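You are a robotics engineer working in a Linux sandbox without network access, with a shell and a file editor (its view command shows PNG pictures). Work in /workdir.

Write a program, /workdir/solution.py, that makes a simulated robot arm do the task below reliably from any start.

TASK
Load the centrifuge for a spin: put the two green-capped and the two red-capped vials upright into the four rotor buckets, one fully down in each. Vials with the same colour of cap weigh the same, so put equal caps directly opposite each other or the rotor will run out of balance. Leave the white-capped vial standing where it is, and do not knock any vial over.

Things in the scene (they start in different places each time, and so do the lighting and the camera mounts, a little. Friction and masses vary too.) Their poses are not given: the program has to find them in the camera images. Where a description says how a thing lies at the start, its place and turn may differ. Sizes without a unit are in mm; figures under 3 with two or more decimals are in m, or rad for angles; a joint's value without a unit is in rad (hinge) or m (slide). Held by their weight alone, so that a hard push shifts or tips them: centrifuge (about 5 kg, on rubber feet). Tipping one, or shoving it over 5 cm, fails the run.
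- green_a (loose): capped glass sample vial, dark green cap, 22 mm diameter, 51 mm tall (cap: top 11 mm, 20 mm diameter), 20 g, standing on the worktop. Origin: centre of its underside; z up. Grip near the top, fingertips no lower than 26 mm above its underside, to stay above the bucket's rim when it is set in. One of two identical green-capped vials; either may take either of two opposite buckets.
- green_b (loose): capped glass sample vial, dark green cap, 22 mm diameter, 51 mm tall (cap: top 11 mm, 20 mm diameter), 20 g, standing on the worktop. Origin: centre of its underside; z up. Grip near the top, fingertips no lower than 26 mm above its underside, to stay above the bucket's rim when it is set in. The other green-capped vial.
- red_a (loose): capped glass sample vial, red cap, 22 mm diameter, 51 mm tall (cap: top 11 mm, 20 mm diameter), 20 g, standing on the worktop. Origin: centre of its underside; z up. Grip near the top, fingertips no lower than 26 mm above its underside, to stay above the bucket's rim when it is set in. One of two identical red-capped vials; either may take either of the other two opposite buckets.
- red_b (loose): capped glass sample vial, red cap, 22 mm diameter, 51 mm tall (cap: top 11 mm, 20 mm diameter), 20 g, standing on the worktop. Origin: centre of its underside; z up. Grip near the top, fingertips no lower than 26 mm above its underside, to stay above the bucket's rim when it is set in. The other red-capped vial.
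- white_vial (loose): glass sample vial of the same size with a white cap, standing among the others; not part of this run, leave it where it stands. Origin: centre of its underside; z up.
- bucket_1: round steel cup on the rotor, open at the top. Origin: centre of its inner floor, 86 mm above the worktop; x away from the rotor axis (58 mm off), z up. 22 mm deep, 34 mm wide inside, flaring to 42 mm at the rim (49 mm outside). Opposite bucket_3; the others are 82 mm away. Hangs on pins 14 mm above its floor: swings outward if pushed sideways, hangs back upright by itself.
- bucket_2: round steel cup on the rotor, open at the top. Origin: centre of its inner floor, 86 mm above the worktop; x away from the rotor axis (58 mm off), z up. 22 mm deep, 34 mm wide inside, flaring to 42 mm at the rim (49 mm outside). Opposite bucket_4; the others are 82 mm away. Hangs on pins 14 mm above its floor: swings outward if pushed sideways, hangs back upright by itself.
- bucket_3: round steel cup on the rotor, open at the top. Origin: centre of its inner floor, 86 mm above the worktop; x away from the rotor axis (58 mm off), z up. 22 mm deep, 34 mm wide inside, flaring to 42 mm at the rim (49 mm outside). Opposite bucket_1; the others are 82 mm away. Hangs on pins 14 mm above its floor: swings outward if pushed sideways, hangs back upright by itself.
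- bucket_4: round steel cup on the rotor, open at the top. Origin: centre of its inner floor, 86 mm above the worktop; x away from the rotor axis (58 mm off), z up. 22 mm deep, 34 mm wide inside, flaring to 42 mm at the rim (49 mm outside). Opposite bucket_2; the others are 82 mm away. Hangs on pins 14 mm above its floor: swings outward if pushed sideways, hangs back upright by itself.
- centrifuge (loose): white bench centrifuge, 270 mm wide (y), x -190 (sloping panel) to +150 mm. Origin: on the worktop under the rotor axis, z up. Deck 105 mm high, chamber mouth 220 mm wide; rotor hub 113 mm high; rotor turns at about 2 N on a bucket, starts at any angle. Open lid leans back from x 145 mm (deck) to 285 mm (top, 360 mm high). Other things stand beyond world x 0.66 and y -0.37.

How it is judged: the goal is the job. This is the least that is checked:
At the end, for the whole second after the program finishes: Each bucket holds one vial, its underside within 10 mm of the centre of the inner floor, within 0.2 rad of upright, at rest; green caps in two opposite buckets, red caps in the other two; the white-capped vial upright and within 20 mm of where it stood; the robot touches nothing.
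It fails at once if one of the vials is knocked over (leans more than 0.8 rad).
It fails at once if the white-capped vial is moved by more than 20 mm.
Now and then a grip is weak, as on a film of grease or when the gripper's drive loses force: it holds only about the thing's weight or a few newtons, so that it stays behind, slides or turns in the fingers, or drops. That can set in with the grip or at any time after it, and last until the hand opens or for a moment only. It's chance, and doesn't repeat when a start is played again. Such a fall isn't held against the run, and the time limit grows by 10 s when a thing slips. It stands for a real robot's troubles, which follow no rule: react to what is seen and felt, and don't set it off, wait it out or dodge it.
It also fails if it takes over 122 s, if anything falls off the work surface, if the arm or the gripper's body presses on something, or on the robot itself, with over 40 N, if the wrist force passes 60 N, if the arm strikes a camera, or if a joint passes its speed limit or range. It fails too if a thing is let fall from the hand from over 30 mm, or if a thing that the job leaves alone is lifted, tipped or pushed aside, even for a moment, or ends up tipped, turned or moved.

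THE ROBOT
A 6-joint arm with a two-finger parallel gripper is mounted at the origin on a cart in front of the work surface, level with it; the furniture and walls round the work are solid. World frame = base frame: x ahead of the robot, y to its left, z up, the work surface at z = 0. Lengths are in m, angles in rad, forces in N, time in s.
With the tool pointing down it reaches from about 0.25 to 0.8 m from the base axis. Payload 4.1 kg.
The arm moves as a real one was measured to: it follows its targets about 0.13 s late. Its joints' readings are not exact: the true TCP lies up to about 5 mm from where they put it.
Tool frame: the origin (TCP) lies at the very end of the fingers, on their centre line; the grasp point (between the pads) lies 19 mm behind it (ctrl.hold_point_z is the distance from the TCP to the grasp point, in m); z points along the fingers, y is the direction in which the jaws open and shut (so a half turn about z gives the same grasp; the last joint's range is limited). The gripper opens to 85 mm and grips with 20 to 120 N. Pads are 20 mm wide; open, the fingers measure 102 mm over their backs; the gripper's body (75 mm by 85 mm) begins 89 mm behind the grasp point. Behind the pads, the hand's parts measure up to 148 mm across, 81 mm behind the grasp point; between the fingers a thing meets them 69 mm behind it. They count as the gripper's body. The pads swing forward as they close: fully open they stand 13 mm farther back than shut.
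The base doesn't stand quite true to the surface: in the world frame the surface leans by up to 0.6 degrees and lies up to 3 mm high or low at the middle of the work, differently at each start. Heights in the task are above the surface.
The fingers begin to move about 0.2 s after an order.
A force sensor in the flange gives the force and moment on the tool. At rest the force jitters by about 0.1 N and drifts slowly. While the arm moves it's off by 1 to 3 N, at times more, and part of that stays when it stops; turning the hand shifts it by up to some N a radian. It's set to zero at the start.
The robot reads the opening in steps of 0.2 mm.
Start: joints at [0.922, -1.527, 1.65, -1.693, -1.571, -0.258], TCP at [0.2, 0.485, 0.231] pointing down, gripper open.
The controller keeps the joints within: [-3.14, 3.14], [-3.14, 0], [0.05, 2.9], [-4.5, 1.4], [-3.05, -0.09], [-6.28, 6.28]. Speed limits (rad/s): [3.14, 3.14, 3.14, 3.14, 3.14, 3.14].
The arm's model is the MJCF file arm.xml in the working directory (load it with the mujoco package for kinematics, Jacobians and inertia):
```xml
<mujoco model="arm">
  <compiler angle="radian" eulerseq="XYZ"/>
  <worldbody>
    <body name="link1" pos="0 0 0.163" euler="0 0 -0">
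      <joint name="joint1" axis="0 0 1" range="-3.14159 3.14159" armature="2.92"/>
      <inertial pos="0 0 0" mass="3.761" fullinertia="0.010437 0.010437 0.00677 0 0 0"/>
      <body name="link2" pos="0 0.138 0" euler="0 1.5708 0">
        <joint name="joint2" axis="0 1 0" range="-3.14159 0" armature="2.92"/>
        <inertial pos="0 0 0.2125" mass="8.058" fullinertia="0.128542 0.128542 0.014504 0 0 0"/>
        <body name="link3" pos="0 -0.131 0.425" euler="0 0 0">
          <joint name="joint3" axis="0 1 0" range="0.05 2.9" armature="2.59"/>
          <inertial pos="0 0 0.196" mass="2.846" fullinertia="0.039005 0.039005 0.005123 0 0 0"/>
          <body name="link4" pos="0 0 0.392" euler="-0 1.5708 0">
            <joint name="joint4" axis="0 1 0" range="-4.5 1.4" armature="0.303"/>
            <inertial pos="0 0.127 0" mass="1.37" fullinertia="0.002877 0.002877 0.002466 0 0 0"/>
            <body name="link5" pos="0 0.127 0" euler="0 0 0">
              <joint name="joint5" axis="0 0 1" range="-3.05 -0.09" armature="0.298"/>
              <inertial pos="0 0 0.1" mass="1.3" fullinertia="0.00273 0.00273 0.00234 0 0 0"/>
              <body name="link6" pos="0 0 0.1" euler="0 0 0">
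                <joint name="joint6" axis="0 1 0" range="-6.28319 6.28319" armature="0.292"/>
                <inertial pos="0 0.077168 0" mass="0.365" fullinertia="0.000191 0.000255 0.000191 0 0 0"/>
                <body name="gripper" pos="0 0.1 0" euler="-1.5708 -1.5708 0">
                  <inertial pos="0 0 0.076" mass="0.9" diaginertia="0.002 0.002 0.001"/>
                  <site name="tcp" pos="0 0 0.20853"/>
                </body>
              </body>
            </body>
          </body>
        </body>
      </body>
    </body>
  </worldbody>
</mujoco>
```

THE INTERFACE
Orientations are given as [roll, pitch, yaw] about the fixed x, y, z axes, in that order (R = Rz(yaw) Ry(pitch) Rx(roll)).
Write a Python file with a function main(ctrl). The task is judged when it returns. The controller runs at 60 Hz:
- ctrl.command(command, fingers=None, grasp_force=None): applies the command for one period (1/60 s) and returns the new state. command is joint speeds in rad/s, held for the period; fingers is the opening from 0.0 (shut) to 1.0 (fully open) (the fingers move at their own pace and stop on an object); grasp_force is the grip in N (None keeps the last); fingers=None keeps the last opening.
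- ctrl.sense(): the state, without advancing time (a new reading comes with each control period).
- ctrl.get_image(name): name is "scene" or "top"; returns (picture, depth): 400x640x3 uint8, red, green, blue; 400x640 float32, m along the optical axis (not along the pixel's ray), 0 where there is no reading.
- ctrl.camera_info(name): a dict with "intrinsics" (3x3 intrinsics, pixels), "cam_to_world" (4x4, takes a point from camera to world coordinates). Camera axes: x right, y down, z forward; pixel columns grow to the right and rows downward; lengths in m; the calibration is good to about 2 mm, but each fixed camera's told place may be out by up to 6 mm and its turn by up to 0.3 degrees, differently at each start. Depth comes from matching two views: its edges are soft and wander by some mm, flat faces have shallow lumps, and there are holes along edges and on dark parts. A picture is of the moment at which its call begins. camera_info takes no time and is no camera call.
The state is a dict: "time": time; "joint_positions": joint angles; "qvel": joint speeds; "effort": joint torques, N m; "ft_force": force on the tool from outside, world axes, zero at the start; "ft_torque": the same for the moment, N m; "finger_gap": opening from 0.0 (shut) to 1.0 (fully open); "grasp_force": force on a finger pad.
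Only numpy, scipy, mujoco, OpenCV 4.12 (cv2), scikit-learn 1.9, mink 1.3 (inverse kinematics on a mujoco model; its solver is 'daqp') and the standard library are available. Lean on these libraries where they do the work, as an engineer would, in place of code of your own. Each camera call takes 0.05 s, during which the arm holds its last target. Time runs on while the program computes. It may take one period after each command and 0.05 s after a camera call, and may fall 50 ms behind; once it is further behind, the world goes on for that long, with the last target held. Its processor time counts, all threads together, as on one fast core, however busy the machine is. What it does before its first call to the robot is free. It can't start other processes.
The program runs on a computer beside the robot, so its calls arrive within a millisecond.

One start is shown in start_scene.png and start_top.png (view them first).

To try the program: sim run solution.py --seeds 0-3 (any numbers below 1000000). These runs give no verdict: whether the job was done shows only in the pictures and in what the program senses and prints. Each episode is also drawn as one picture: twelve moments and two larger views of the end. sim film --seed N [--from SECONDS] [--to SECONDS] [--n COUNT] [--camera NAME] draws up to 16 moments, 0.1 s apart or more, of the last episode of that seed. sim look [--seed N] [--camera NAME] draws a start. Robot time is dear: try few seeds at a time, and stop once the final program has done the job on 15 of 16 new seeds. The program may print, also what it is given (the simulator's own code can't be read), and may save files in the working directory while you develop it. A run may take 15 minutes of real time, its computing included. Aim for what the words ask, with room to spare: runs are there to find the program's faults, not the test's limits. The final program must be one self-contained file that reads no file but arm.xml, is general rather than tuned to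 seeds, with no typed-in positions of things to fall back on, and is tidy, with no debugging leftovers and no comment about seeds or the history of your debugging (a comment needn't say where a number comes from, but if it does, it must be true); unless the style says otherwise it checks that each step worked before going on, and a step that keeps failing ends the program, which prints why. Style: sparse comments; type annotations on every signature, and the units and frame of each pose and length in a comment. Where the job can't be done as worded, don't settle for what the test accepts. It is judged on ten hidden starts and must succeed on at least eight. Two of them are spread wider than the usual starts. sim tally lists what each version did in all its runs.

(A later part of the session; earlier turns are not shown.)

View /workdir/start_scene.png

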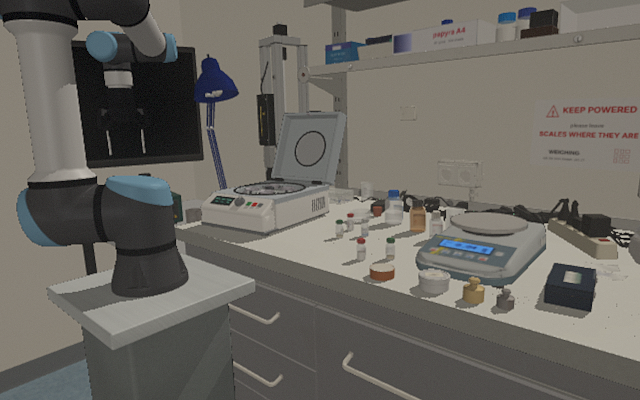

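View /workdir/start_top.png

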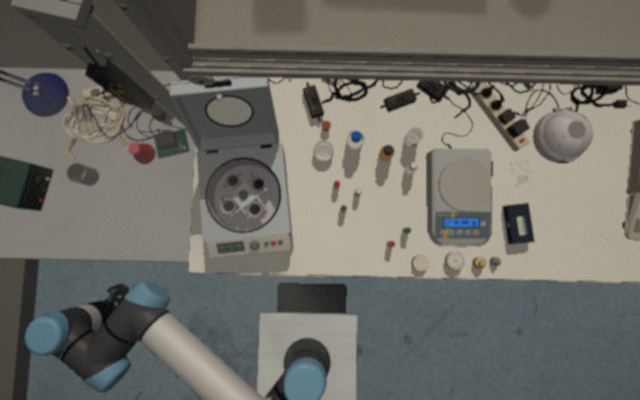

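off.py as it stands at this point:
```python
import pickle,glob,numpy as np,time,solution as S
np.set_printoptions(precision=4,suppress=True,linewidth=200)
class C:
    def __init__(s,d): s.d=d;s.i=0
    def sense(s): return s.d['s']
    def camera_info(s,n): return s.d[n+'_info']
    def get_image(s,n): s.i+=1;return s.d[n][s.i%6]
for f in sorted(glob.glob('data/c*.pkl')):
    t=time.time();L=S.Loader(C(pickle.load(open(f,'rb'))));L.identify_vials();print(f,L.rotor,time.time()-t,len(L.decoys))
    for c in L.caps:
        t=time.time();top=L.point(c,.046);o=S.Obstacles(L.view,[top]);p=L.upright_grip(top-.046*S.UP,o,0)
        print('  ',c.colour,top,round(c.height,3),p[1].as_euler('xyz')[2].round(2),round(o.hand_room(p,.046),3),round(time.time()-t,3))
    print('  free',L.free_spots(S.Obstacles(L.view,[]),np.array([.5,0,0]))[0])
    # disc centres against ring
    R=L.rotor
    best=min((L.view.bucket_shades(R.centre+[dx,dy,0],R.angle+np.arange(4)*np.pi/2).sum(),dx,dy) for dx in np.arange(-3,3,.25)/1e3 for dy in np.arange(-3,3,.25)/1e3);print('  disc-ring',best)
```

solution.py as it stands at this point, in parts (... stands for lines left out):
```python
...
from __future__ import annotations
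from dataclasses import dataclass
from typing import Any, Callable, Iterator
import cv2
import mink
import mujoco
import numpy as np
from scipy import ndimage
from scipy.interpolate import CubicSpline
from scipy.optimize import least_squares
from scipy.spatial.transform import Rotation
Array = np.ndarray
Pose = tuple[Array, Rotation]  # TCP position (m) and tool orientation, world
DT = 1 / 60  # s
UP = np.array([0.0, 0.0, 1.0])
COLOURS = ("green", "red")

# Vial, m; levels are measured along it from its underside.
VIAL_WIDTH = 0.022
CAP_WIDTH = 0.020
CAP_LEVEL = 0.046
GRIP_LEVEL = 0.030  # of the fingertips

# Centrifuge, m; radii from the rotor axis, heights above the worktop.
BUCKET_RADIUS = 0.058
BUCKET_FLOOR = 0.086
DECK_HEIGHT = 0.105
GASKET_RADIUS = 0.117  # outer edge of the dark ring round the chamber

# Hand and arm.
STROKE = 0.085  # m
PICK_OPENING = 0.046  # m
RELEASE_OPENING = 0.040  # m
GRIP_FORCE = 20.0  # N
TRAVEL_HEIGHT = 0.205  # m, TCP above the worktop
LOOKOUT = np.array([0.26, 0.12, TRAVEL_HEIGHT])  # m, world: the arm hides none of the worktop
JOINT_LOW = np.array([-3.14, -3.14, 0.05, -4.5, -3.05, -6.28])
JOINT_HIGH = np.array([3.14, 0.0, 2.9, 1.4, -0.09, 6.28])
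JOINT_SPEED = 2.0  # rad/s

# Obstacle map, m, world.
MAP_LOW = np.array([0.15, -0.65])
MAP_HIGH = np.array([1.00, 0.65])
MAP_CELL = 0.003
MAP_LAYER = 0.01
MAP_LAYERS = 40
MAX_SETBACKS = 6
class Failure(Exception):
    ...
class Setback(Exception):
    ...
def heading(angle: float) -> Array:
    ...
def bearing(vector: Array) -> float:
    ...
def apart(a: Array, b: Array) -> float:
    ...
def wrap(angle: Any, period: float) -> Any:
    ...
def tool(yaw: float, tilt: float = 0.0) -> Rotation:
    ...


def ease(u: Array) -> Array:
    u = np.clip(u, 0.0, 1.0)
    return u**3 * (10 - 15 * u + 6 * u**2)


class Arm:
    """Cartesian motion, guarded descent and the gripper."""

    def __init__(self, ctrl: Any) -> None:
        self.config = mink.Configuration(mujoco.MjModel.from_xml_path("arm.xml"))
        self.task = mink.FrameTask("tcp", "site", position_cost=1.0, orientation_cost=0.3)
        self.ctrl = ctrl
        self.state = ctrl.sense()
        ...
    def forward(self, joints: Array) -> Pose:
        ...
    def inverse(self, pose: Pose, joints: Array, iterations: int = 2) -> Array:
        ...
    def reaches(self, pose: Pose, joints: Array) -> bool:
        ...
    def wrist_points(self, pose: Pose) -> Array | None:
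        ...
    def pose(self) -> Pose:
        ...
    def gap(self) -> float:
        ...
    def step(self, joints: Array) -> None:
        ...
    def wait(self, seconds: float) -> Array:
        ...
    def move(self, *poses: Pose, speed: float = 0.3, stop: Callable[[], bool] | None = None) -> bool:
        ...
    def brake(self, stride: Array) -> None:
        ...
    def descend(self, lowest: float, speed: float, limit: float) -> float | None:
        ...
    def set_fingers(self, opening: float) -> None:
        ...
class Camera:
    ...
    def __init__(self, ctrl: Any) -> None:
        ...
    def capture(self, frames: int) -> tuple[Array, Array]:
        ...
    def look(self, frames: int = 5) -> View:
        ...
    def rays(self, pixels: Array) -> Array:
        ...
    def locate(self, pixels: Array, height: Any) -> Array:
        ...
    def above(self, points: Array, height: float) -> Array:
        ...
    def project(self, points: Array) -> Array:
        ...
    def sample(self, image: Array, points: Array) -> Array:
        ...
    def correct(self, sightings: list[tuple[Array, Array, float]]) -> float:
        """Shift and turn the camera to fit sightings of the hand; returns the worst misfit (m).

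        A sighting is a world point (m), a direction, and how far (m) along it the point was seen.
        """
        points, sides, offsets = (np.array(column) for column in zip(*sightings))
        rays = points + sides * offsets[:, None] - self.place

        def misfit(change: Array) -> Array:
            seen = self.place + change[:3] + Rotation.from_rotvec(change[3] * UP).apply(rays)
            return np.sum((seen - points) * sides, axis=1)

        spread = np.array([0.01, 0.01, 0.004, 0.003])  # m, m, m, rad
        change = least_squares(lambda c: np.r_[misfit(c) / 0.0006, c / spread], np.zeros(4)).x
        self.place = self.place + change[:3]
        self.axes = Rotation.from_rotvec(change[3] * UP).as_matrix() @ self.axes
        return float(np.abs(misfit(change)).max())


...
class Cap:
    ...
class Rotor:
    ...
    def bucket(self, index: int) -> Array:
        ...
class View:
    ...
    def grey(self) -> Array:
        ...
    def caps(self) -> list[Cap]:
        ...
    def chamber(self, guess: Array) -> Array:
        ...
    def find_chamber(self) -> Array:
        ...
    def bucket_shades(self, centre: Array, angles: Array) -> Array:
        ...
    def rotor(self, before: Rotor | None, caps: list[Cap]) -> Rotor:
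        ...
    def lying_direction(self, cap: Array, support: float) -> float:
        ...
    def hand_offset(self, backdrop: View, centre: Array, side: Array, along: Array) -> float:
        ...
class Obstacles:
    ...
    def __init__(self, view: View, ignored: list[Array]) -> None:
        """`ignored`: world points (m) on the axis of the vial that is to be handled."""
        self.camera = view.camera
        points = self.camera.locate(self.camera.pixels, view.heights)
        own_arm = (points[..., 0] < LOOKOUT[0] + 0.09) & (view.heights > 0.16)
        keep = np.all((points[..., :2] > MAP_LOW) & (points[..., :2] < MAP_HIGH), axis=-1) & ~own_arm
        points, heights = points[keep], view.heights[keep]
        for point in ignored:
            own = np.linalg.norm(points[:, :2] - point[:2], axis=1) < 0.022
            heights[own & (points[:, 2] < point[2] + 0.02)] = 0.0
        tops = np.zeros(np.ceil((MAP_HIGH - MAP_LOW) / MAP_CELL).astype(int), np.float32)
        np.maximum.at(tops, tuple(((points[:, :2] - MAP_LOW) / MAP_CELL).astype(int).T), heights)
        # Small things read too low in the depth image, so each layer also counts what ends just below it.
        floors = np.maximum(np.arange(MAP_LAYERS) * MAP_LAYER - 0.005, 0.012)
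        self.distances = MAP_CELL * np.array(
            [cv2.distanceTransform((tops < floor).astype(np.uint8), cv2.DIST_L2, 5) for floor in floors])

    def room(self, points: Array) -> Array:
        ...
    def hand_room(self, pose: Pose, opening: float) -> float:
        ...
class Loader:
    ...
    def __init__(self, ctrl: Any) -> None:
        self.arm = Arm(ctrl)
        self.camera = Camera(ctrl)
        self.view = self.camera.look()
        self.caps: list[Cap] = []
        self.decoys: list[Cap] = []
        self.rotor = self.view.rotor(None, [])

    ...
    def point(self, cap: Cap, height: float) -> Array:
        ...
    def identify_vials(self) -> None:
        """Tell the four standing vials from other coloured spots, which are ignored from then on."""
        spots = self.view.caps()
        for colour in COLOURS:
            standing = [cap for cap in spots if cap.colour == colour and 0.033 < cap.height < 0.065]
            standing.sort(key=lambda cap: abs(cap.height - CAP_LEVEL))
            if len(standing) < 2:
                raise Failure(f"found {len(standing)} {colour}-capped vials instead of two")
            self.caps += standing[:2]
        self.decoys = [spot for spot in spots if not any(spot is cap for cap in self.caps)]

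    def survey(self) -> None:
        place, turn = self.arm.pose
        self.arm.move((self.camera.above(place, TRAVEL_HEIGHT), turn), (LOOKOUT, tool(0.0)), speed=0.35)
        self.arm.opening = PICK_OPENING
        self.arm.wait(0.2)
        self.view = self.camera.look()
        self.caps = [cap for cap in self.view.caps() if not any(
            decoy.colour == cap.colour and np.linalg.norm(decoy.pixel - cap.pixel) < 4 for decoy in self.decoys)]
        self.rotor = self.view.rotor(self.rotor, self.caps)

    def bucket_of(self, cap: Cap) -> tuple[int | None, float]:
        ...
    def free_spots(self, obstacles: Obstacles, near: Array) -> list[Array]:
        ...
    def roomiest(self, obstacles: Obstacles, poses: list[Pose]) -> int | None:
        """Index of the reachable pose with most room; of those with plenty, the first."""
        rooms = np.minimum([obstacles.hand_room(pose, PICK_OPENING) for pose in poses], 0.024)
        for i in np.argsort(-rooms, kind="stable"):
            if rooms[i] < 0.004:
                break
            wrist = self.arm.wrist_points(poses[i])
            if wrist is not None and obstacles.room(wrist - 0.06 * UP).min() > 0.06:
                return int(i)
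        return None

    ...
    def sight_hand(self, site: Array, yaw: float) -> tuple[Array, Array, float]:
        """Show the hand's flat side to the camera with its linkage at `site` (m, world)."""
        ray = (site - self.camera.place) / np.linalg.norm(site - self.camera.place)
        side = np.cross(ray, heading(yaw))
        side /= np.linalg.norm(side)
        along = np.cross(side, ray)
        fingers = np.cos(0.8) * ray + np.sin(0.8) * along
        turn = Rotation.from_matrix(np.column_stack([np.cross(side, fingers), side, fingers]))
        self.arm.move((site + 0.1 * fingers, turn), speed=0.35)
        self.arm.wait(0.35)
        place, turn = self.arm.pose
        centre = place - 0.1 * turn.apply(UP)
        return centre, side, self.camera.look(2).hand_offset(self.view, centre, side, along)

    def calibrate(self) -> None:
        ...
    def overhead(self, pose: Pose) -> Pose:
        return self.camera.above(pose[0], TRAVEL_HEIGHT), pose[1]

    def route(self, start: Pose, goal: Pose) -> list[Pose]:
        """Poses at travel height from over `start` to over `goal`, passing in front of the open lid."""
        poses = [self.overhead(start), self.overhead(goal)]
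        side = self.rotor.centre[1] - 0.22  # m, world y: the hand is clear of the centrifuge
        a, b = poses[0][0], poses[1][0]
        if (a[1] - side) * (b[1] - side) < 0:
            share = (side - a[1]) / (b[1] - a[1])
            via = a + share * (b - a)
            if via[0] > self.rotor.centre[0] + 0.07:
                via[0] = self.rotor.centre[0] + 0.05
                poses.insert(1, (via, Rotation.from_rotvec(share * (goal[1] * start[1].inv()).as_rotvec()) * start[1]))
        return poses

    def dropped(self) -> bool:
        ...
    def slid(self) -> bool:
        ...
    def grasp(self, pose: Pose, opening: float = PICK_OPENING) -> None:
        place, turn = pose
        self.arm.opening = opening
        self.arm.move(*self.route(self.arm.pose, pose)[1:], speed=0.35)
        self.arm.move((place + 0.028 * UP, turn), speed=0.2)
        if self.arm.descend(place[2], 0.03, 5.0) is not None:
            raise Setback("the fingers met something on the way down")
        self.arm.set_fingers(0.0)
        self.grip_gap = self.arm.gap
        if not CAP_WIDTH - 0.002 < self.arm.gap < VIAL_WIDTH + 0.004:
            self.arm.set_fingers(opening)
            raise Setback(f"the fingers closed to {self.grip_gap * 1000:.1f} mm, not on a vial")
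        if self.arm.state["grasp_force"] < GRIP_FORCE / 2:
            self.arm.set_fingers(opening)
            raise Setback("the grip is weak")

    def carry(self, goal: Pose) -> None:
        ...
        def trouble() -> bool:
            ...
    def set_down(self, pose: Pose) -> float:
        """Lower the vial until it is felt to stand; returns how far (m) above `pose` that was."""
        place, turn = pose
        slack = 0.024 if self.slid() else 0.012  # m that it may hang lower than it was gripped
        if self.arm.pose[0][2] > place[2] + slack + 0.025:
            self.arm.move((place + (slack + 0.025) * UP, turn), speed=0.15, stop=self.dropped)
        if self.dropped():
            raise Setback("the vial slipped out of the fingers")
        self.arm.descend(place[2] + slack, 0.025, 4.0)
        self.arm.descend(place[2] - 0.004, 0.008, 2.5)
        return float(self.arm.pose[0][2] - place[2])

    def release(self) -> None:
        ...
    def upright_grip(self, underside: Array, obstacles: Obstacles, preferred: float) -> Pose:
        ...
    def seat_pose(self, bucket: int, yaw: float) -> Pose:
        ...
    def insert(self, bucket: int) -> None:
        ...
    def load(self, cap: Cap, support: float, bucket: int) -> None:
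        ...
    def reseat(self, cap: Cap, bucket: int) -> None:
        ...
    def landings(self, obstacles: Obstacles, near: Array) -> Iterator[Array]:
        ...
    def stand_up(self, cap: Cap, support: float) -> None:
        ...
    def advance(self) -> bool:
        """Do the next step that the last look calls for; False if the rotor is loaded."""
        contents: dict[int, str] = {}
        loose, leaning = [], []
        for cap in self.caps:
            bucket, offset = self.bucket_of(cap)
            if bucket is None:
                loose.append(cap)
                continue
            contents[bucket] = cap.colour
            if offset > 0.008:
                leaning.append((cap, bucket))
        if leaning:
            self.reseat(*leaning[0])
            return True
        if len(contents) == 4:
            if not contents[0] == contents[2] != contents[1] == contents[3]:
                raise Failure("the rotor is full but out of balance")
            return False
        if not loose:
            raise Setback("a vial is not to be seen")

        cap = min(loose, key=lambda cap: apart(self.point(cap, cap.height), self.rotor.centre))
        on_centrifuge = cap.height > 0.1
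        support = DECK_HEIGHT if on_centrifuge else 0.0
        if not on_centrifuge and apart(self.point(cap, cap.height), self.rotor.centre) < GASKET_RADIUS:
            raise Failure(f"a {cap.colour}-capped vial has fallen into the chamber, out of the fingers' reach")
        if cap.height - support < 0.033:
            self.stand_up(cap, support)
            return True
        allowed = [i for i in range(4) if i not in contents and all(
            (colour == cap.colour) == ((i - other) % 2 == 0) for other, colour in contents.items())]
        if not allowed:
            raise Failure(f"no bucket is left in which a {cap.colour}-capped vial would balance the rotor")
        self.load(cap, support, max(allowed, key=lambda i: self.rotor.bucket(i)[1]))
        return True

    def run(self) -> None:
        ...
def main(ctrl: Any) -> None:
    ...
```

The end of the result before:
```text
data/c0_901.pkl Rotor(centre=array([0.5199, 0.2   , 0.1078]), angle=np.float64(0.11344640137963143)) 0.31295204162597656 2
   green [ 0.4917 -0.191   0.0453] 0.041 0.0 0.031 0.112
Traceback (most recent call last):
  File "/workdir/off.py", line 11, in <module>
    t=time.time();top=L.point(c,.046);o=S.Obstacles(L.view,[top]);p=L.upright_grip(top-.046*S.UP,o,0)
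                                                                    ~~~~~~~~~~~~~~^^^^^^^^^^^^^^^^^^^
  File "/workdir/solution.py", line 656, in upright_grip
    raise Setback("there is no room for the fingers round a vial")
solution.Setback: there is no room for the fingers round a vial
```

```bash
cd /workdir; cat > dbg.py <<'E'
exec(open('off.py').read().split("for f in")[0])
import cv2
L=S.Loader(C(pickle.load(open('data/c0_901.pkl','rb'))));L.identify_vials()
for c in L.caps:
    top=L.point(c,.046);o=S.Obstacles(L.view,[top]);p=(top-.016*S.UP,S.tool(0));w=L.arm.wrist_points(p);print(top,o.hand_room(p,.046),w, w is not None and o.room(w-.06*S.UP))
cv2.imwrite('t.png',np.vstack([np.hstack([np.clip(o.distances[k][::-1,::-1]*3000,0,255) for k in r]) for r in((0,3,8),(14,22,30))]).astype('u1'))
E
python dbg.py
```

View /workdir/t.png

```text
[ 0.4917 -0.191   0.0453] 0.03059069812297821 [[ 0.3362 -0.2351  0.3378]
 [ 0.4107 -0.1323  0.3378]
 [ 0.4917 -0.191   0.3378]] [0.3192 0.249  0.165 ]
[ 0.6287 -0.0631  0.0475] 0.0 [[ 0.4943 -0.153   0.34  ]
 [ 0.5335 -0.0322  0.34  ]
 [ 0.6287 -0.0631  0.34  ]] [0.1626 0.126  0.0306]
[ 0.404  -0.2286  0.0443] 0.06599999964237213 [[ 0.2431 -0.2441  0.3368]
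 [ 0.3349 -0.1564  0.3368]
 [ 0.404  -0.2286  0.3368]] [0.411  0.321  0.2544]
[ 0.5946 -0.2364  0.0458] 0.01977209933102131 [[ 0.4409 -0.2864  0.3383]
 [ 0.5115 -0.1808  0.3383]
 [ 0.5946 -0.2364  0.3383]] [0.219  0.1458 0.0606]
```

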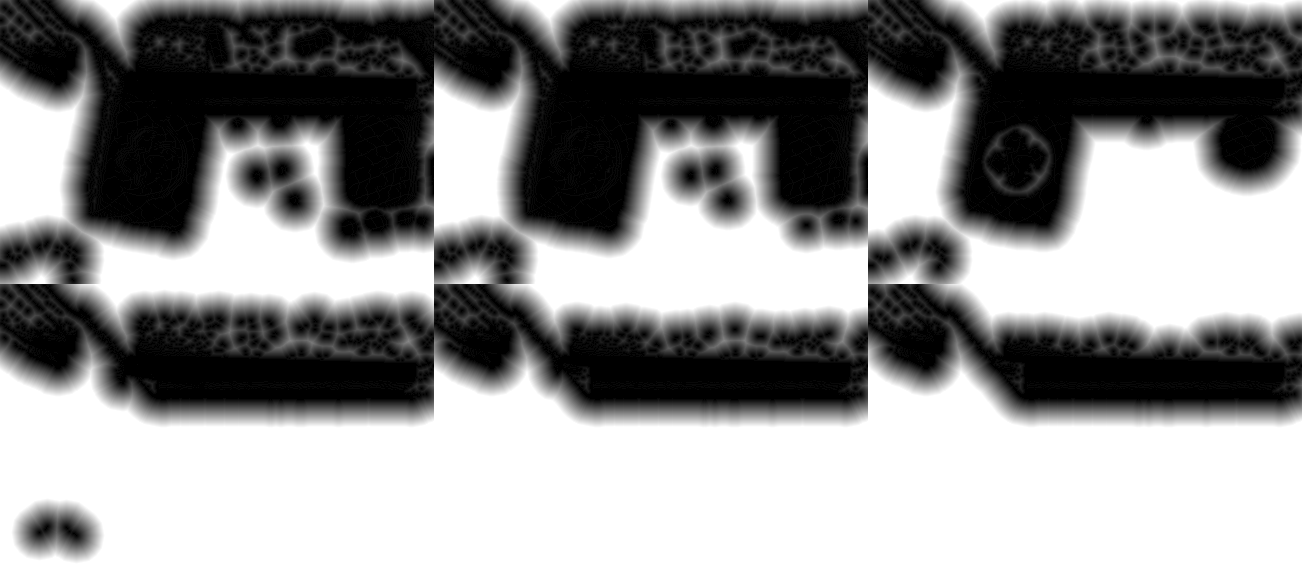

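```bash
cd /workdir; cat > dbg.py <<'E'
import pickle,numpy as np,cv2
d=pickle.load(open('data/c0_901.pkl','rb'))
img=np.full((1100,1300,3),255,'u1')
for n,col in(('scene',(255,0,0)),('top',(0,0,255))):
    K=d[n+'_info']['intrinsics'];M=d[n+'_info']['cam_to_world'];z=d[n][0][1]
    v,u=np.mgrid[:400,:640];P=(np.stack([(u-K[0,2])/K[0,0]*z,(v-K[1,2])/K[1,1]*z,z],-1)@M[:3,:3].T+M[:3,3])[z>0]
    P=P[(P[:,1]>-.4)&(P[:,1]<.36)&(P[:,0]>0)&(P[:,0]<1.29)&(P[:,2]>-.09)&(P[:,2]<1)]
    img[(1000-P[:,2]*1000).astype(int),(P[:,0]*1000).astype(int)]=col
img[::100]=180;img[:,::100]=180
cv2.imwrite('t.png',img)
E
python dbg.py
```

View /workdir/t.png

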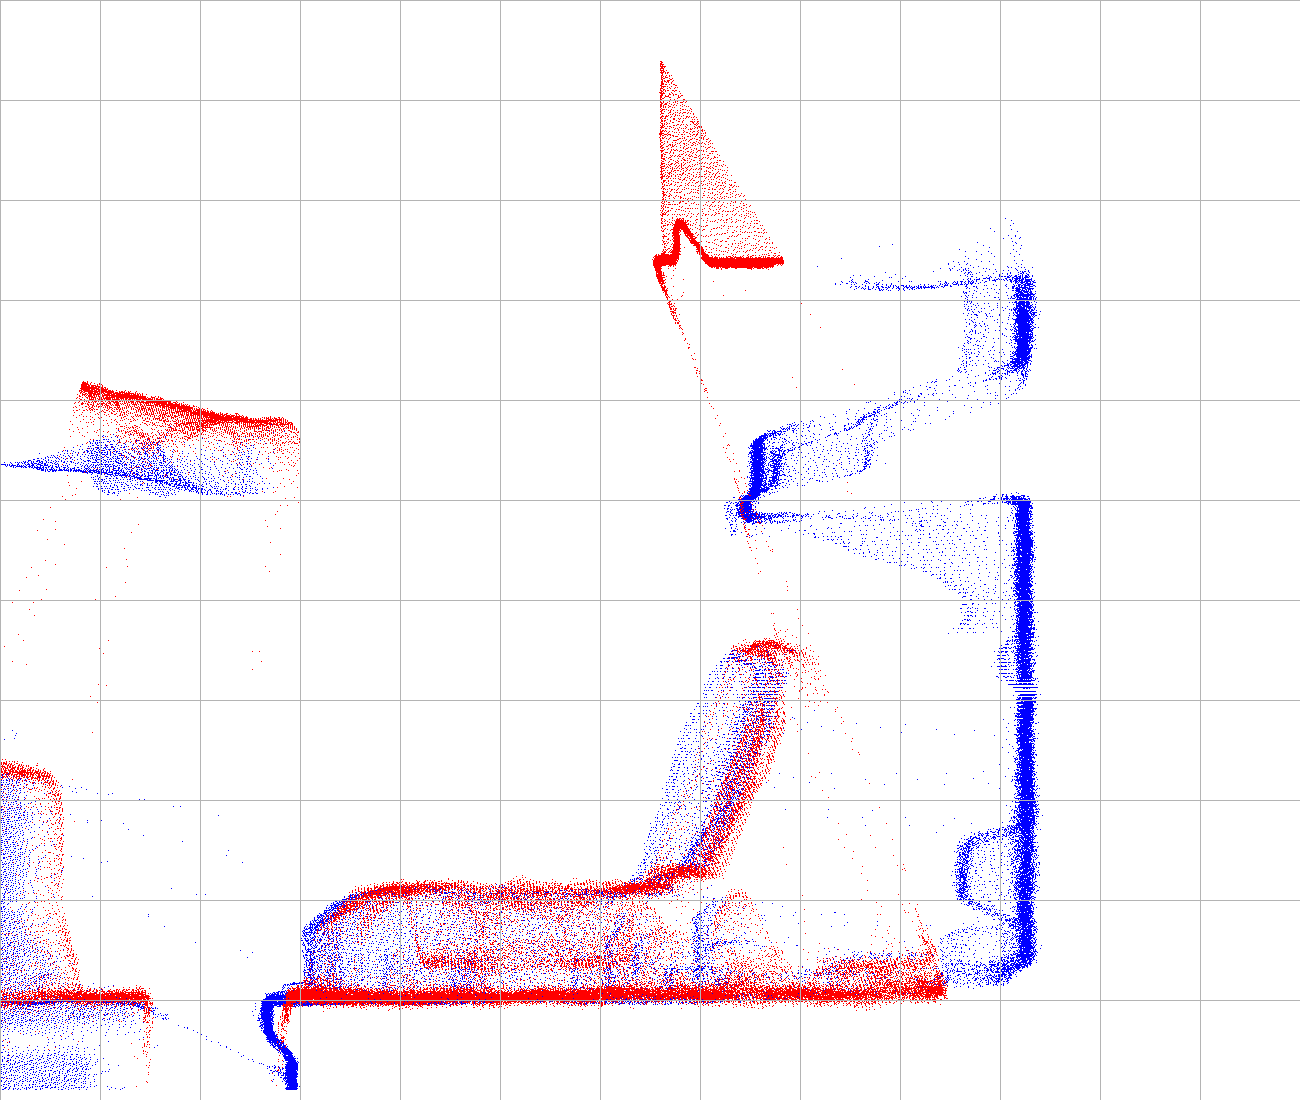

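```bash
cd /workdir; python - <<'E'
s=open('solution.py').read()
def rep(a,b):
    global s
    assert s.count(a)==1,a
    s=s.replace(a,b)
rep("""        keep = np.all((points[..., :2] > MAP_LOW) & (points[..., :2] < MAP_HIGH), axis=-1) & ~own_arm
""","""        aloft = ndimage.binary_dilation(own_arm | (view.heights > MAP_LAYERS * MAP_LAYER), iterations=3)
        keep = np.all((points[..., :2] > MAP_LOW) & (points[..., :2] < MAP_HIGH), axis=-1) & ~aloft
""")
rep("""JOINT_LOW =""","""WRIST_LENGTH = 0.31  # m from the TCP back to the wrist's centre
WRIST_ROOM = 0.07  # m kept free round that centre
JOINT_LOW =""")
rep('''class Arm:
''','''def shelf_edge(ctrl: Any) -> float:
    """World x (m) of the nearest thing that overhangs the work at the level of the travelling wrist."""
    info, depth = ctrl.camera_info("scene"), ctrl.get_image("scene")[1]
    rows, columns = np.nonzero(depth)
    rays = np.linalg.solve(info["intrinsics"], [columns, rows, np.ones_like(rows)])
    x, y, z, _ = np.array(info["cam_to_world"]) @ np.vstack([rays * depth[rows, columns], np.ones_like(rows)])
    overhang = (x > 0.5) & (np.abs(y) < 0.35) & (np.abs(z - TRAVEL_HEIGHT - WRIST_LENGTH) < WRIST_ROOM)
    return float(np.percentile(x[overhang], 2)) if overhang.any() else np.inf


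class Arm:
''')
rep("""        self.view = self.camera.look()
        self.caps: list""","""        self.wrist_limit = shelf_edge(ctrl) - WRIST_ROOM  # m, world x
        self.view = self.camera.look()
        self.caps: list""")
rep("""            if wrist is not None and obstacles.room(wrist - 0.06 * UP).min() > 0.06:
""","""            if wrist is None or wrist[:, 0].max() > self.wrist_limit + 0.08:
                continue
            if obstacles.room(wrist - 0.06 * UP).min() > 0.05:
""")
rep('''        return self.camera.above(pose[0], TRAVEL_HEIGHT), pose[1]
''','''        """The pose raised to travel height, the hand leaning back if the shelf is in the wrist's way."""
        place = self.camera.above(pose[0], TRAVEL_HEIGHT)
        back = -pose[1].apply(UP)
        excess = max(0.0, place[0] + WRIST_LENGTH * back[0] - self.wrist_limit)
        return place, Rotation.from_euler("y", -excess / (WRIST_LENGTH * back[2])) * pose[1]

    def ascent(self, pose: Pose) -> list[Pose]:
        """Poses from `pose` straight up to travel height; any leaning waits until the hand is free."""
        top = self.overhead(pose)
        if (top[1] * pose[1].inv()).magnitude() > 0.005 and top[0][2] - pose[0][2] > 0.07:
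            return [(pose[0] + 0.045 * UP, pose[1]), top]
        return [top]
''')
rep('''        poses = [self.overhead(start), self.overhead(goal)]
''','''        poses = [self.overhead(start), self.overhead(goal)]
''')
rep('''"""Poses at travel height from over `start` to over `goal`, passing in front of the open lid."""
        poses = [self.overhead(start), self.overhead(goal)]
''','''"""Poses from `start` up and across to over `goal`, passing in front of the open lid."""
        poses = [*self.ascent(start), self.overhead(goal)]
''')
rep("a, b = poses[0][0], poses[1][0]","a, b = poses[-2][0], poses[-1][0]")
rep("""                poses.insert(1, (via, Rotation.from_rotvec(share * (goal[1] * start[1].inv()).as_rotvec()) * start[1]))
""","""                turn = Rotation.from_rotvec(share * (goal[1] * start[1].inv()).as_rotvec()) * start[1]
                poses.insert(-1, self.overhead((via, turn)))
""")
rep("""        self.arm.move(*self.route(self.arm.pose, pose)[1:], speed=0.35)
        self.arm.move((place + 0.028 * UP, turn), speed=0.2)
""","""        near = (place + 0.028 * UP, turn)
        self.arm.move(*self.route(self.arm.pose, pose)[1:], speed=0.35)
        self.arm.move(*self.ascent(near)[-2::-1], near, speed=0.2)
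""")
rep("""        place, turn = self.arm.pose
        self.arm.move((self.camera.above(place, TRAVEL_HEIGHT), turn), (LOOKOUT, tool(0.0)), speed=0.35)
""","""        self.arm.move(*self.route(self.arm.pose, (LOOKOUT, tool(0.0))), speed=0.35)
""")
rep("""            self.arm.move((place + (slack + 0.025) * UP, turn), speed=0.15, stop=self.dropped)
""","""            near = (place + (slack + 0.025) * UP, turn)
            self.arm.move(*self.ascent(near)[-2::-1], near, speed=0.15, stop=self.dropped)
""")
rep("        self.decoys: list[Cap] = []\n","        self.decoys: list[Cap] = []\n        self.grip_gap = VIAL_WIDTH  # m, measured when the fingers last closed\n")
open('solution.py','w').write(s)
E
sed -i 's/len(L.decoys))/len(L.decoys),L.wrist_limit)/' off.py; python off.py
cat > dev.py <<'E'
import numpy as np, pickle, os, sys, zlib
src=open('solution.py').read()
import types
S=types.ModuleType('S');sys.modules['S']=S;exec(compile(src,'solution.py','exec'),S.__dict__)
np.set_printoptions(precision=4,suppress=True,linewidth=200)
HOOK=None
def main(ctrl):
    log=[];views=[];ev=[]
    tag='%06x'%(zlib.crc32(np.round(ctrl.camera_info('top')['cam_to_world'],4).tobytes())&0xffffff);print('tag',tag)
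    now=lambda:ctrl.sense()['time']
    def wrapf(cls,name,post):
        f=getattr(cls,name)
        def g(self,*a,**k):
            r=f(self,*a,**k);post(self,r,*a,**k);return r
        setattr(cls,name,g)
    wrapf(S.Arm,'step',lambda s,r,j:log.append(np.r_[s.state['time'],s.state['joint_positions'],s.state['ft_force'],s.gap,s.state['grasp_force'],s.opening]))
    wrapf(S.Camera,'look',lambda s,r,*a:views.append((now(),(r.picture*s.white).astype('u1'),r.heights.astype('f2'),s.place,s.axes,s.level)))
    wrapf(S.Camera,'correct',lambda s,r,a:print('calib',[round(x[2]*1e3,1) for x in a],'misfit %.1f'%(r*1e3),(s.place-ctrl.camera_info('top')['cam_to_world'][:3,3])*1e3))
    wrapf(S.Loader,'calibrate',lambda s,r:print('%.1f level'%now(),round(1e3*s.camera.above(np.array([.5,0,0]),0)[2],1)))
    wrapf(S.Loader,'grasp',lambda s,r,p,*a:print('%.1f grasp'%now(),p[0],'gap %.1f F %.1f'%(s.arm.gap*1e3,s.arm.state['grasp_force']),end=' | '))
    wrapf(S.Loader,'set_down',lambda s,r,p:print('%.1f down %.1f gap %.1f'%(now(),r*1e3,s.arm.gap*1e3)))
    def sv(s,r):
        o=[]
        for c in s.caps:
            b,off=s.bucket_of(c)
            o.append(f'{c.colour[0]}{b}:{off*1e3:.1f}' if b is not None else f'{c.colour[0]}h{c.height*1e3:.0f}')
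        print('%.1f survey ang %.1f'%(now(),np.degrees(s.rotor.angle)),*o)
    wrapf(S.Loader,'survey',sv)
    if HOOK:HOOK(S,ctrl)
    try:S.main(ctrl)
    finally:pickle.dump(dict(log=np.array(log),views=views,scene=ctrl.get_image('scene')[0]),open(f'data/r_{tag}.pkl','wb'))
E
sim run dev.py --seeds 0-1
```

```text
data/c0_901.pkl Rotor(centre=array([0.52  , 0.2   , 0.1078]), angle=np.float64(0.11344640137963143)) 0.3007783889770508 2 0.670101224953507
   green [ 0.4917 -0.191   0.0453] 0.039 0.0 0.03 0.127
   green [ 0.6287 -0.0631  0.0475] 0.039 0.0 0.038 0.164
   red [ 0.404  -0.2287  0.0443] 0.043 0.0 0.066 0.091
   red [ 0.5946 -0.2364  0.0458] 0.041 0.26 0.028 0.094
  free [ 0.42   -0.05   -0.0001]
  disc-ring (np.float32(0.70517385), np.float64(-0.00025), np.float64(0.0015))
data/c1_900.pkl Rotor(centre=array([0.5661, 0.2369, 0.1042]), angle=np.float64(0.3272492347489368)) 0.2923133373260498 2 0.6790850512347857
   green [ 0.4258 -0.0764  0.045 ] 0.043 0.0 0.067 0.158
   green [ 0.5975 -0.2152  0.0467] 0.042 0.0 0.046 0.089
   red [ 0.4747 -0.289   0.046 ] 0.042 0.39 0.029 0.09
   red [ 0.5129 -0.094   0.0457] 0.041 0.0 0.072 0.091
  free [ 0.5    -0.01   -0.0006]
  disc-ring (np.float32(0.84185153), np.float64(-0.00075), np.float64(-0.00075))
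data/c2_899.pkl Rotor(centre=array([0.6085, 0.2073, 0.1056]), angle=np.float64(-0.47123889803846897)) 0.2318711280822754 2 0.6862074737631969
   green [ 0.5523 -0.1616  0.0457] 0.042 -1.05 0.026 0.1
   green [ 0.4617 -0.2504  0.0459] 0.04 0.0 0.066 0.087
   red [ 0.4221 -0.0562  0.0469] 0.043 0.0 0.073 0.087
   red [ 0.6748 -0.2228  0.0447] 0.04 -0.26 0.026 0.09
  free [ 0.57 -0.04 -0.  ]
  disc-ring (np.float32(0.8155035), np.float64(-0.00025), np.float64(-0.0015))
data/c3_896.pkl Rotor(centre=array([0.4702, 0.2511, 0.107 ]), angle=np.float64(-0.7068583470577035)) 0.20770788192749023 2 0.6783991730658532
   green [ 0.427  -0.1816  0.0454] 0.039 0.0 0.085 0.087
   green [ 0.5488 -0.2047  0.0455] 0.039 0.0 0.098 0.085
   red [ 0.4869 -0.3261  0.0447] 0.041 0.0 0.03 0.086
   red [ 0.6733 -0.2039  0.0457] 0.039 1.31 0.022 0.085
  free [0.5    0.     0.0006]
  disc-ring (np.float32(0.87389827), np.float64(-0.0005), np.float64(0.0))
data/c4_939.pkl Rotor(centre=array([0.4491, 0.2612, 0.1075]), angle=np.float64(0.24434609527920614)) 0.219268798828125 4 0.6832994403681998
   green [ 0.4503 -0.2141  0.0452] 0.042 0.0 0.036 0.103
   green [ 0.5494 -0.2157  0.0453] 0.04 0.0 0.052 0.094
   red [ 0.4909 -0.2824  0.0448] 0.044 0.0 0.032 0.097
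   red [ 0.5451 -0.0956  0.0461] 0.04 0.0 0.047 0.087
  free [0.5    0.     0.0007]
  disc-ring (np.float32(0.8736865), np.float64(-0.0005), np.float64(-0.001))
data/c5_936.pkl Rotor(centre=array([0.5305, 0.2372, 0.1047]), angle=np.float64(0.13962634015954636)) 0.20262742042541504 4 0.6876156099447499
   green [ 0.4649 -0.1286  0.0468] 0.044 0.0 0.028 0.105
   green [ 0.4684 -0.0657  0.0467] 0.039 0.65 0.026 0.084
   red [ 0.3821 -0.1261  0.0475] 0.043 0.0 0.063 0.085
   red [ 0.6038 -0.0494  0.0455] 0.041 0.0 0.077 0.087
  free [ 0.53   -0.01    0.0001]
  disc-ring (np.float32(0.88518655), np.float64(-0.0005), np.float64(-0.00025))
seed 0: ran (9.6 s, 0.07 s of it while the program computed)
  peaks (forces smoothed over 0.04 s; joint_speed as a share of its limit): {'wrist_N': 1.58, 'joint_speed': 0.62}
  printed:
    tag 414bac
    calib [2.5, -4.1, -3.7, 1.1] misfit 4.5 [-4.3994 -1.6708 -0.1281]
    Stopped: the sightings of the hand do not agree with each other
seed 1: ran (9.37 s)
  peaks (forces smoothed over 0.04 s; joint_speed as a share of its limit): {'wrist_N': 1.73, 'joint_speed': 0.62}
  printed:
    tag 64aa19
    calib [-7.8, -2.8, -3.3, -9.0] misfit 8.7 [ 3.3738 -7.6121  4.4611]
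    Stopped: the sightings of the hand do not agree with each other
seed 0 drawn, picture: /workdir/pics/film_10_0.png
seed 1 drawn, picture: /workdir/pics/film_10_1.png
2 run
```

```bash
cd /workdir; python - <<'E'
s=open('solution.py').read()
def rep(a,b):
    global s
    assert s.count(a)==1,a
    s=s.replace(a,b)
rep("""        self.place = self.place + change[:3]
""","""        worst = float(np.abs(misfit(change)).max())
        self.place = self.place + change[:3]
""")
rep("return float(np.abs(misfit(change)).max())","return worst")
rep("0.033 < cap.height < 0.065","STANDING_HEIGHT < cap.height < 0.06")
rep("cap.height - support < 0.033","cap.height - support < STANDING_HEIGHT")
rep("GRIP_LEVEL = 0.030  # of the fingertips\n","GRIP_LEVEL = 0.030  # of the fingertips\nSTANDING_HEIGHT = 0.031  # a cap that reads lower in the depth image is on a lying vial\n")
open('solution.py','w').write(s)
E
sim run dev.py --seeds 0-1
```

```text
seed 0: ran (69.5 s, 0.43 s of it while the program computed)
  peaks (forces smoothed over 0.04 s; joint_speed as a share of its limit): {'wrist_N': 7.95, 'joint_speed': 0.62}
  printed:
    tag 414bac
    calib [2.5, -4.1, -3.6, 1.1] misfit 0.1 [-4.3469 -1.6053 -0.2313]
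    12.4 level 5.2
    14.5 survey ang -40.5 gh150 gh38 gh42 rh41 rh41
    14.2 s: there is no room for the fingers round a vial
    15.4 survey ang -40.5 gh39 gh41 rh40 rh40
    19.4 grasp [ 0.4229 -0.1826  0.034 ] gap 19.3 F 21.6 | 25.7 down 1.9 gap 19.3
    28.4 survey ang -40.5 gh39 g1:0.9 rh42 rh39
    32.5 grasp [ 0.5442 -0.2054  0.0341] gap 19.3 F 21.8 | 38.7 down 0.7 gap 19.3
    41.2 survey ang -40.5 g1:0.9 g3:1.0 rh40 rh39
    45.6 grasp [ 0.6682 -0.2043  0.0343] gap 19.5 F 22.3 | 52.0 down 0.4 gap 19.5
    54.6 survey ang -41.2 g1:0.5 g3:1.7 rh41 r2:1.7
    58.8 grasp [ 0.4828 -0.3264  0.0333] gap 19.3 F 21.8 | 65.5 down 1.0 gap 19.3
    68.2 survey ang -40.5 g1:0.9 g3:1.0 r0:1.3 r2:1.0
    Done: four vials seated, equal caps opposite each other.
seed 1: ran (69.43 s, 0.4 s of it while the program computed)
  peaks (forces smoothed over 0.04 s; joint_speed as a share of its limit): {'wrist_N': 6.19, 'joint_speed': 0.62}
  printed:
    tag 64aa19
    calib [-7.8, -2.8, -3.3, -9.0] misfit 0.3 [ 3.3738 -7.6121  4.4611]
    12.5 level 2.7
    14.8 survey ang -27.0 gh40 gh42 rh39 rh42
    18.5 grasp [ 0.4255 -0.0639  0.033 ] gap 19.2 F 21.3 | 24.5 down 1.3 gap 19.2
    27.4 survey ang -26.8 gh41 gh40 rh40 r1:1.2
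    31.9 grasp [ 0.5558 -0.1696  0.0318] gap 19.3 F 21.9 | 38.2 down -0.1 gap 19.3
    40.9 survey ang -27.5 g2:2.1 gh42 rh42 r1:0.6
    45.2 grasp [ 0.6785 -0.231   0.0308] gap 19.5 F 22.3 | 51.5 down -0.8 gap 19.5
    54.3 survey ang -28.5 g2:3.0 gh41 r1:0.7 r3:2.0
    58.7 grasp [ 0.465  -0.2586  0.032 ] gap 19.3 F 21.9 | 65.2 down 0.3 gap 19.3
    68.1 survey ang -27.0 g0:2.6 g2:1.6 r1:1.1 r3:0.6
    Done: four vials seated, equal caps opposite each other.
seed 0 drawn, picture: /workdir/pics/film_12_0.png
seed 1 drawn, picture: /workdir/pics/film_12_1.png
2 run
```

View /workdir/pics/film_12_0.png

```bash
cd /workdir; cat > v.py <<'E'
import pickle,numpy as np,cv2,sys
d=pickle.load(open(f'data/r_{sys.argv[1]}.pkl','rb'))
V=d['views'][int(sys.argv[2]):][:6];T=[cv2.resize(v[1][80:320,170:470],None,fx=2.2,fy=2.2,interpolation=cv2.INTER_CUBIC) for v in V]
while len(T)<6:T.append(T[0]*0)
print([round(v[0],1) for v in V])
cv2.imwrite('t.png',np.vstack([np.hstack(T[:3]),np.hstack(T[3:])])[...,::-1])
E
python v.py 414bac 5; python - <<'E'
import pickle,numpy as np
np.set_printoptions(precision=4,suppress=True,linewidth=200)
L=pickle.load(open('/workdir/data/r_414bac.pkl','rb'))['log']
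print(L[(L[:,0]>18.6)&(L[:,0]<27)][::8][:,[0,7,8,9,10,11]])
E
```

View /workdir/t.png

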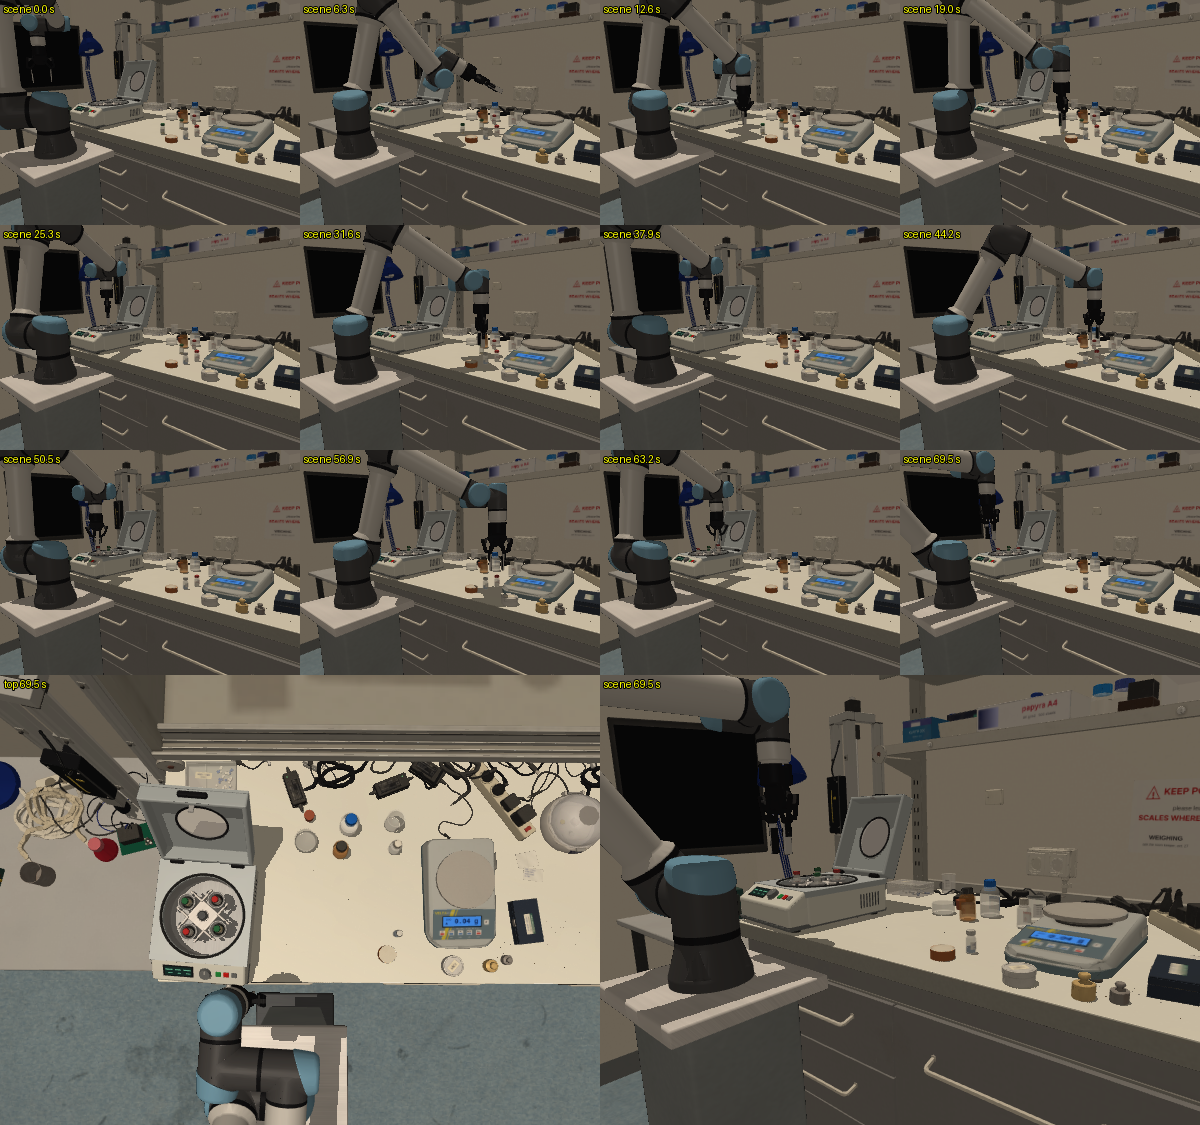

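```text
[14.5, 15.4, 28.4, 41.2, 54.6, 68.2]
[[ 18.6167   4.3696  -9.462   -0.1089   0.046    0.    ]
 [ 18.75     4.3412 -10.0224  -0.4394   0.046    0.    ]
 [ 18.8833   5.0635  -9.9205  -0.1759   0.046    0.    ]
 [ 19.0167   5.0651 -10.3112  -0.2817   0.046    0.    ]
 [ 19.15     5.3376 -10.1813  -0.3513   0.0352   0.    ]
 [ 19.2833   4.7432  -9.8495   2.5872   0.0193  21.5637]
 [ 19.4167   4.7035  -9.9776   2.7573   0.0193  21.5615]
 [ 19.55     5.266   -9.7686  -1.8787   0.0193  21.2984]
 [ 19.6833   4.378   -9.3776  -2.941    0.0193  21.2985]
 [ 19.8167   3.8529 -10.9051  -1.1394   0.0193  21.2989]
 [ 19.95     4.3258 -11.6587  -0.0305   0.0193  21.2994]
 [ 20.0833   4.7083  -9.9094  -1.1047   0.0193  21.3008]
 [ 20.2167   3.6511 -11.2316   0.8901   0.0193  21.3009]
 [ 20.35     3.9247 -11.5235  -0.4655   0.0193  21.3007]
 [ 20.4833   4.0133 -11.4573  -0.1369   0.0193  21.3008]
 [ 20.6167   5.814  -11.241   -1.3341   0.0193  21.3007]
 [ 20.75     2.5589 -10.9798  -1.9575   0.0193  21.3009]
 [ 20.8833   5.0297 -11.1915  -1.1205   0.0193  21.3012]
 [ 21.0167   4.3438 -10.1334  -0.5622   0.0193  21.3013]
 [ 21.15     5.5837  -9.5983   0.4826   0.0193  21.3016]
 [ 21.2833   4.7148  -7.4159  -0.05     0.0193  21.3017]
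 [ 21.4167   5.0702  -8.0514   0.5938   0.0193  21.3017]
 [ 21.55     3.5821  -8.5285  -0.1755   0.0193  21.3015]
 [ 21.6833   4.8482  -8.84    -0.401    0.0193  21.3014]
 [ 21.8167   5.7009  -9.2883  -0.1101   0.0193  21.3014]
 [ 21.95     4.5003 -10.2345   0.1964   0.0193  21.3018]
 [ 22.0833   5.1792 -10.7306   1.6334   0.0193  21.3018]
 [ 22.2167   4.6639 -10.1549  -0.4047   0.0193  21.3003]
 [ 22.35     4.389   -9.3609  -1.5298   0.0193  21.2991]
 [ 22.4833   4.4474 -10.1986  -0.2194   0.0193  21.3001]
 [ 22.6167   4.6373 -10.1944  -0.0541   0.0193  21.3002]
 [ 22.75     4.9523  -9.9698  -0.3526   0.0193  21.3006]
 [ 22.8833   4.9419  -9.1706  -0.0231   0.0193  21.3001]
 [ 23.0167   4.1679 -10.3179   0.3735   0.0193  21.3   ]
 [ 23.15     4.7404 -10.1604  -0.4606   0.0193  21.3001]
 [ 23.2833   3.9922 -10.2658  -0.3572   0.0193  21.3003]
 [ 23.4167   4.6196  -9.851   -0.1258   0.0193  21.3003]
 [ 23.55     5.1324 -10.0664   0.0391   0.0193  21.3003]
 [ 23.6833   3.5423 -10.6007   0.0055   0.0193  21.3   ]
 [ 23.8167   4.4385 -10.7504  -0.3006   0.0193  21.3001]
 [ 23.95     4.5606 -10.67    -0.3232   0.0193  21.3004]
 [ 24.0833   4.4882 -10.7987  -0.3128   0.0193  21.3004]
 [ 24.2167   4.9571 -10.5168   0.1381   0.0193  21.3002]
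 [ 24.35     5.04   -10.9086   0.1165   0.0193  21.3002]
 [ 24.4833   4.31   -10.7212  -0.1914   0.0193  21.3003]
 [ 24.6167   4.6756  -9.7634   0.1514   0.0193  21.3002]
 [ 24.75     3.5959  -9.9981  -0.0761   0.0193  21.3007]
 [ 24.8833   4.0242  -9.8006   0.0454   0.0193  21.3004]
 [ 25.0167   4.4145 -10.35    -0.1735   0.0193  21.3004]
 [ 25.15     4.5164 -10.2672  -0.5307   0.0193  21.3005]
 [ 25.2833   4.4307 -10.5441  -0.2092   0.0193  21.3008]
 [ 25.4167   4.9421  -9.9442  -0.224    0.0193  21.3003]
 [ 25.55     4.0697 -10.9049   3.2664   0.0193  21.6088]
 [ 25.6833   4.3332 -10.197   -0.0123   0.0193  21.2997]
 [ 25.8167   4.3738 -10.2403   0.4032   0.0193  21.2994]
 [ 25.95     4.5833 -10.1456   0.7356   0.0277   0.    ]
 [ 26.0833   4.4775 -10.1907   0.7035   0.0401   0.    ]
 [ 26.2167   4.4538 -10.1954   0.6355   0.0401   0.    ]
 [ 26.35     4.7839 -10.8825  -1.2164   0.0401   0.    ]
 [ 26.4833   4.6378 -10.2298   0.0218   0.0401   0.    ]
 [ 26.6167   3.893  -10.1751   0.2213   0.0401   0.    ]
 [ 26.75     4.8483 -11.2878  -1.9939   0.0401   0.    ]
 [ 26.8833   3.4395  -9.9352  -1.2144   0.0401   0.    ]]
```

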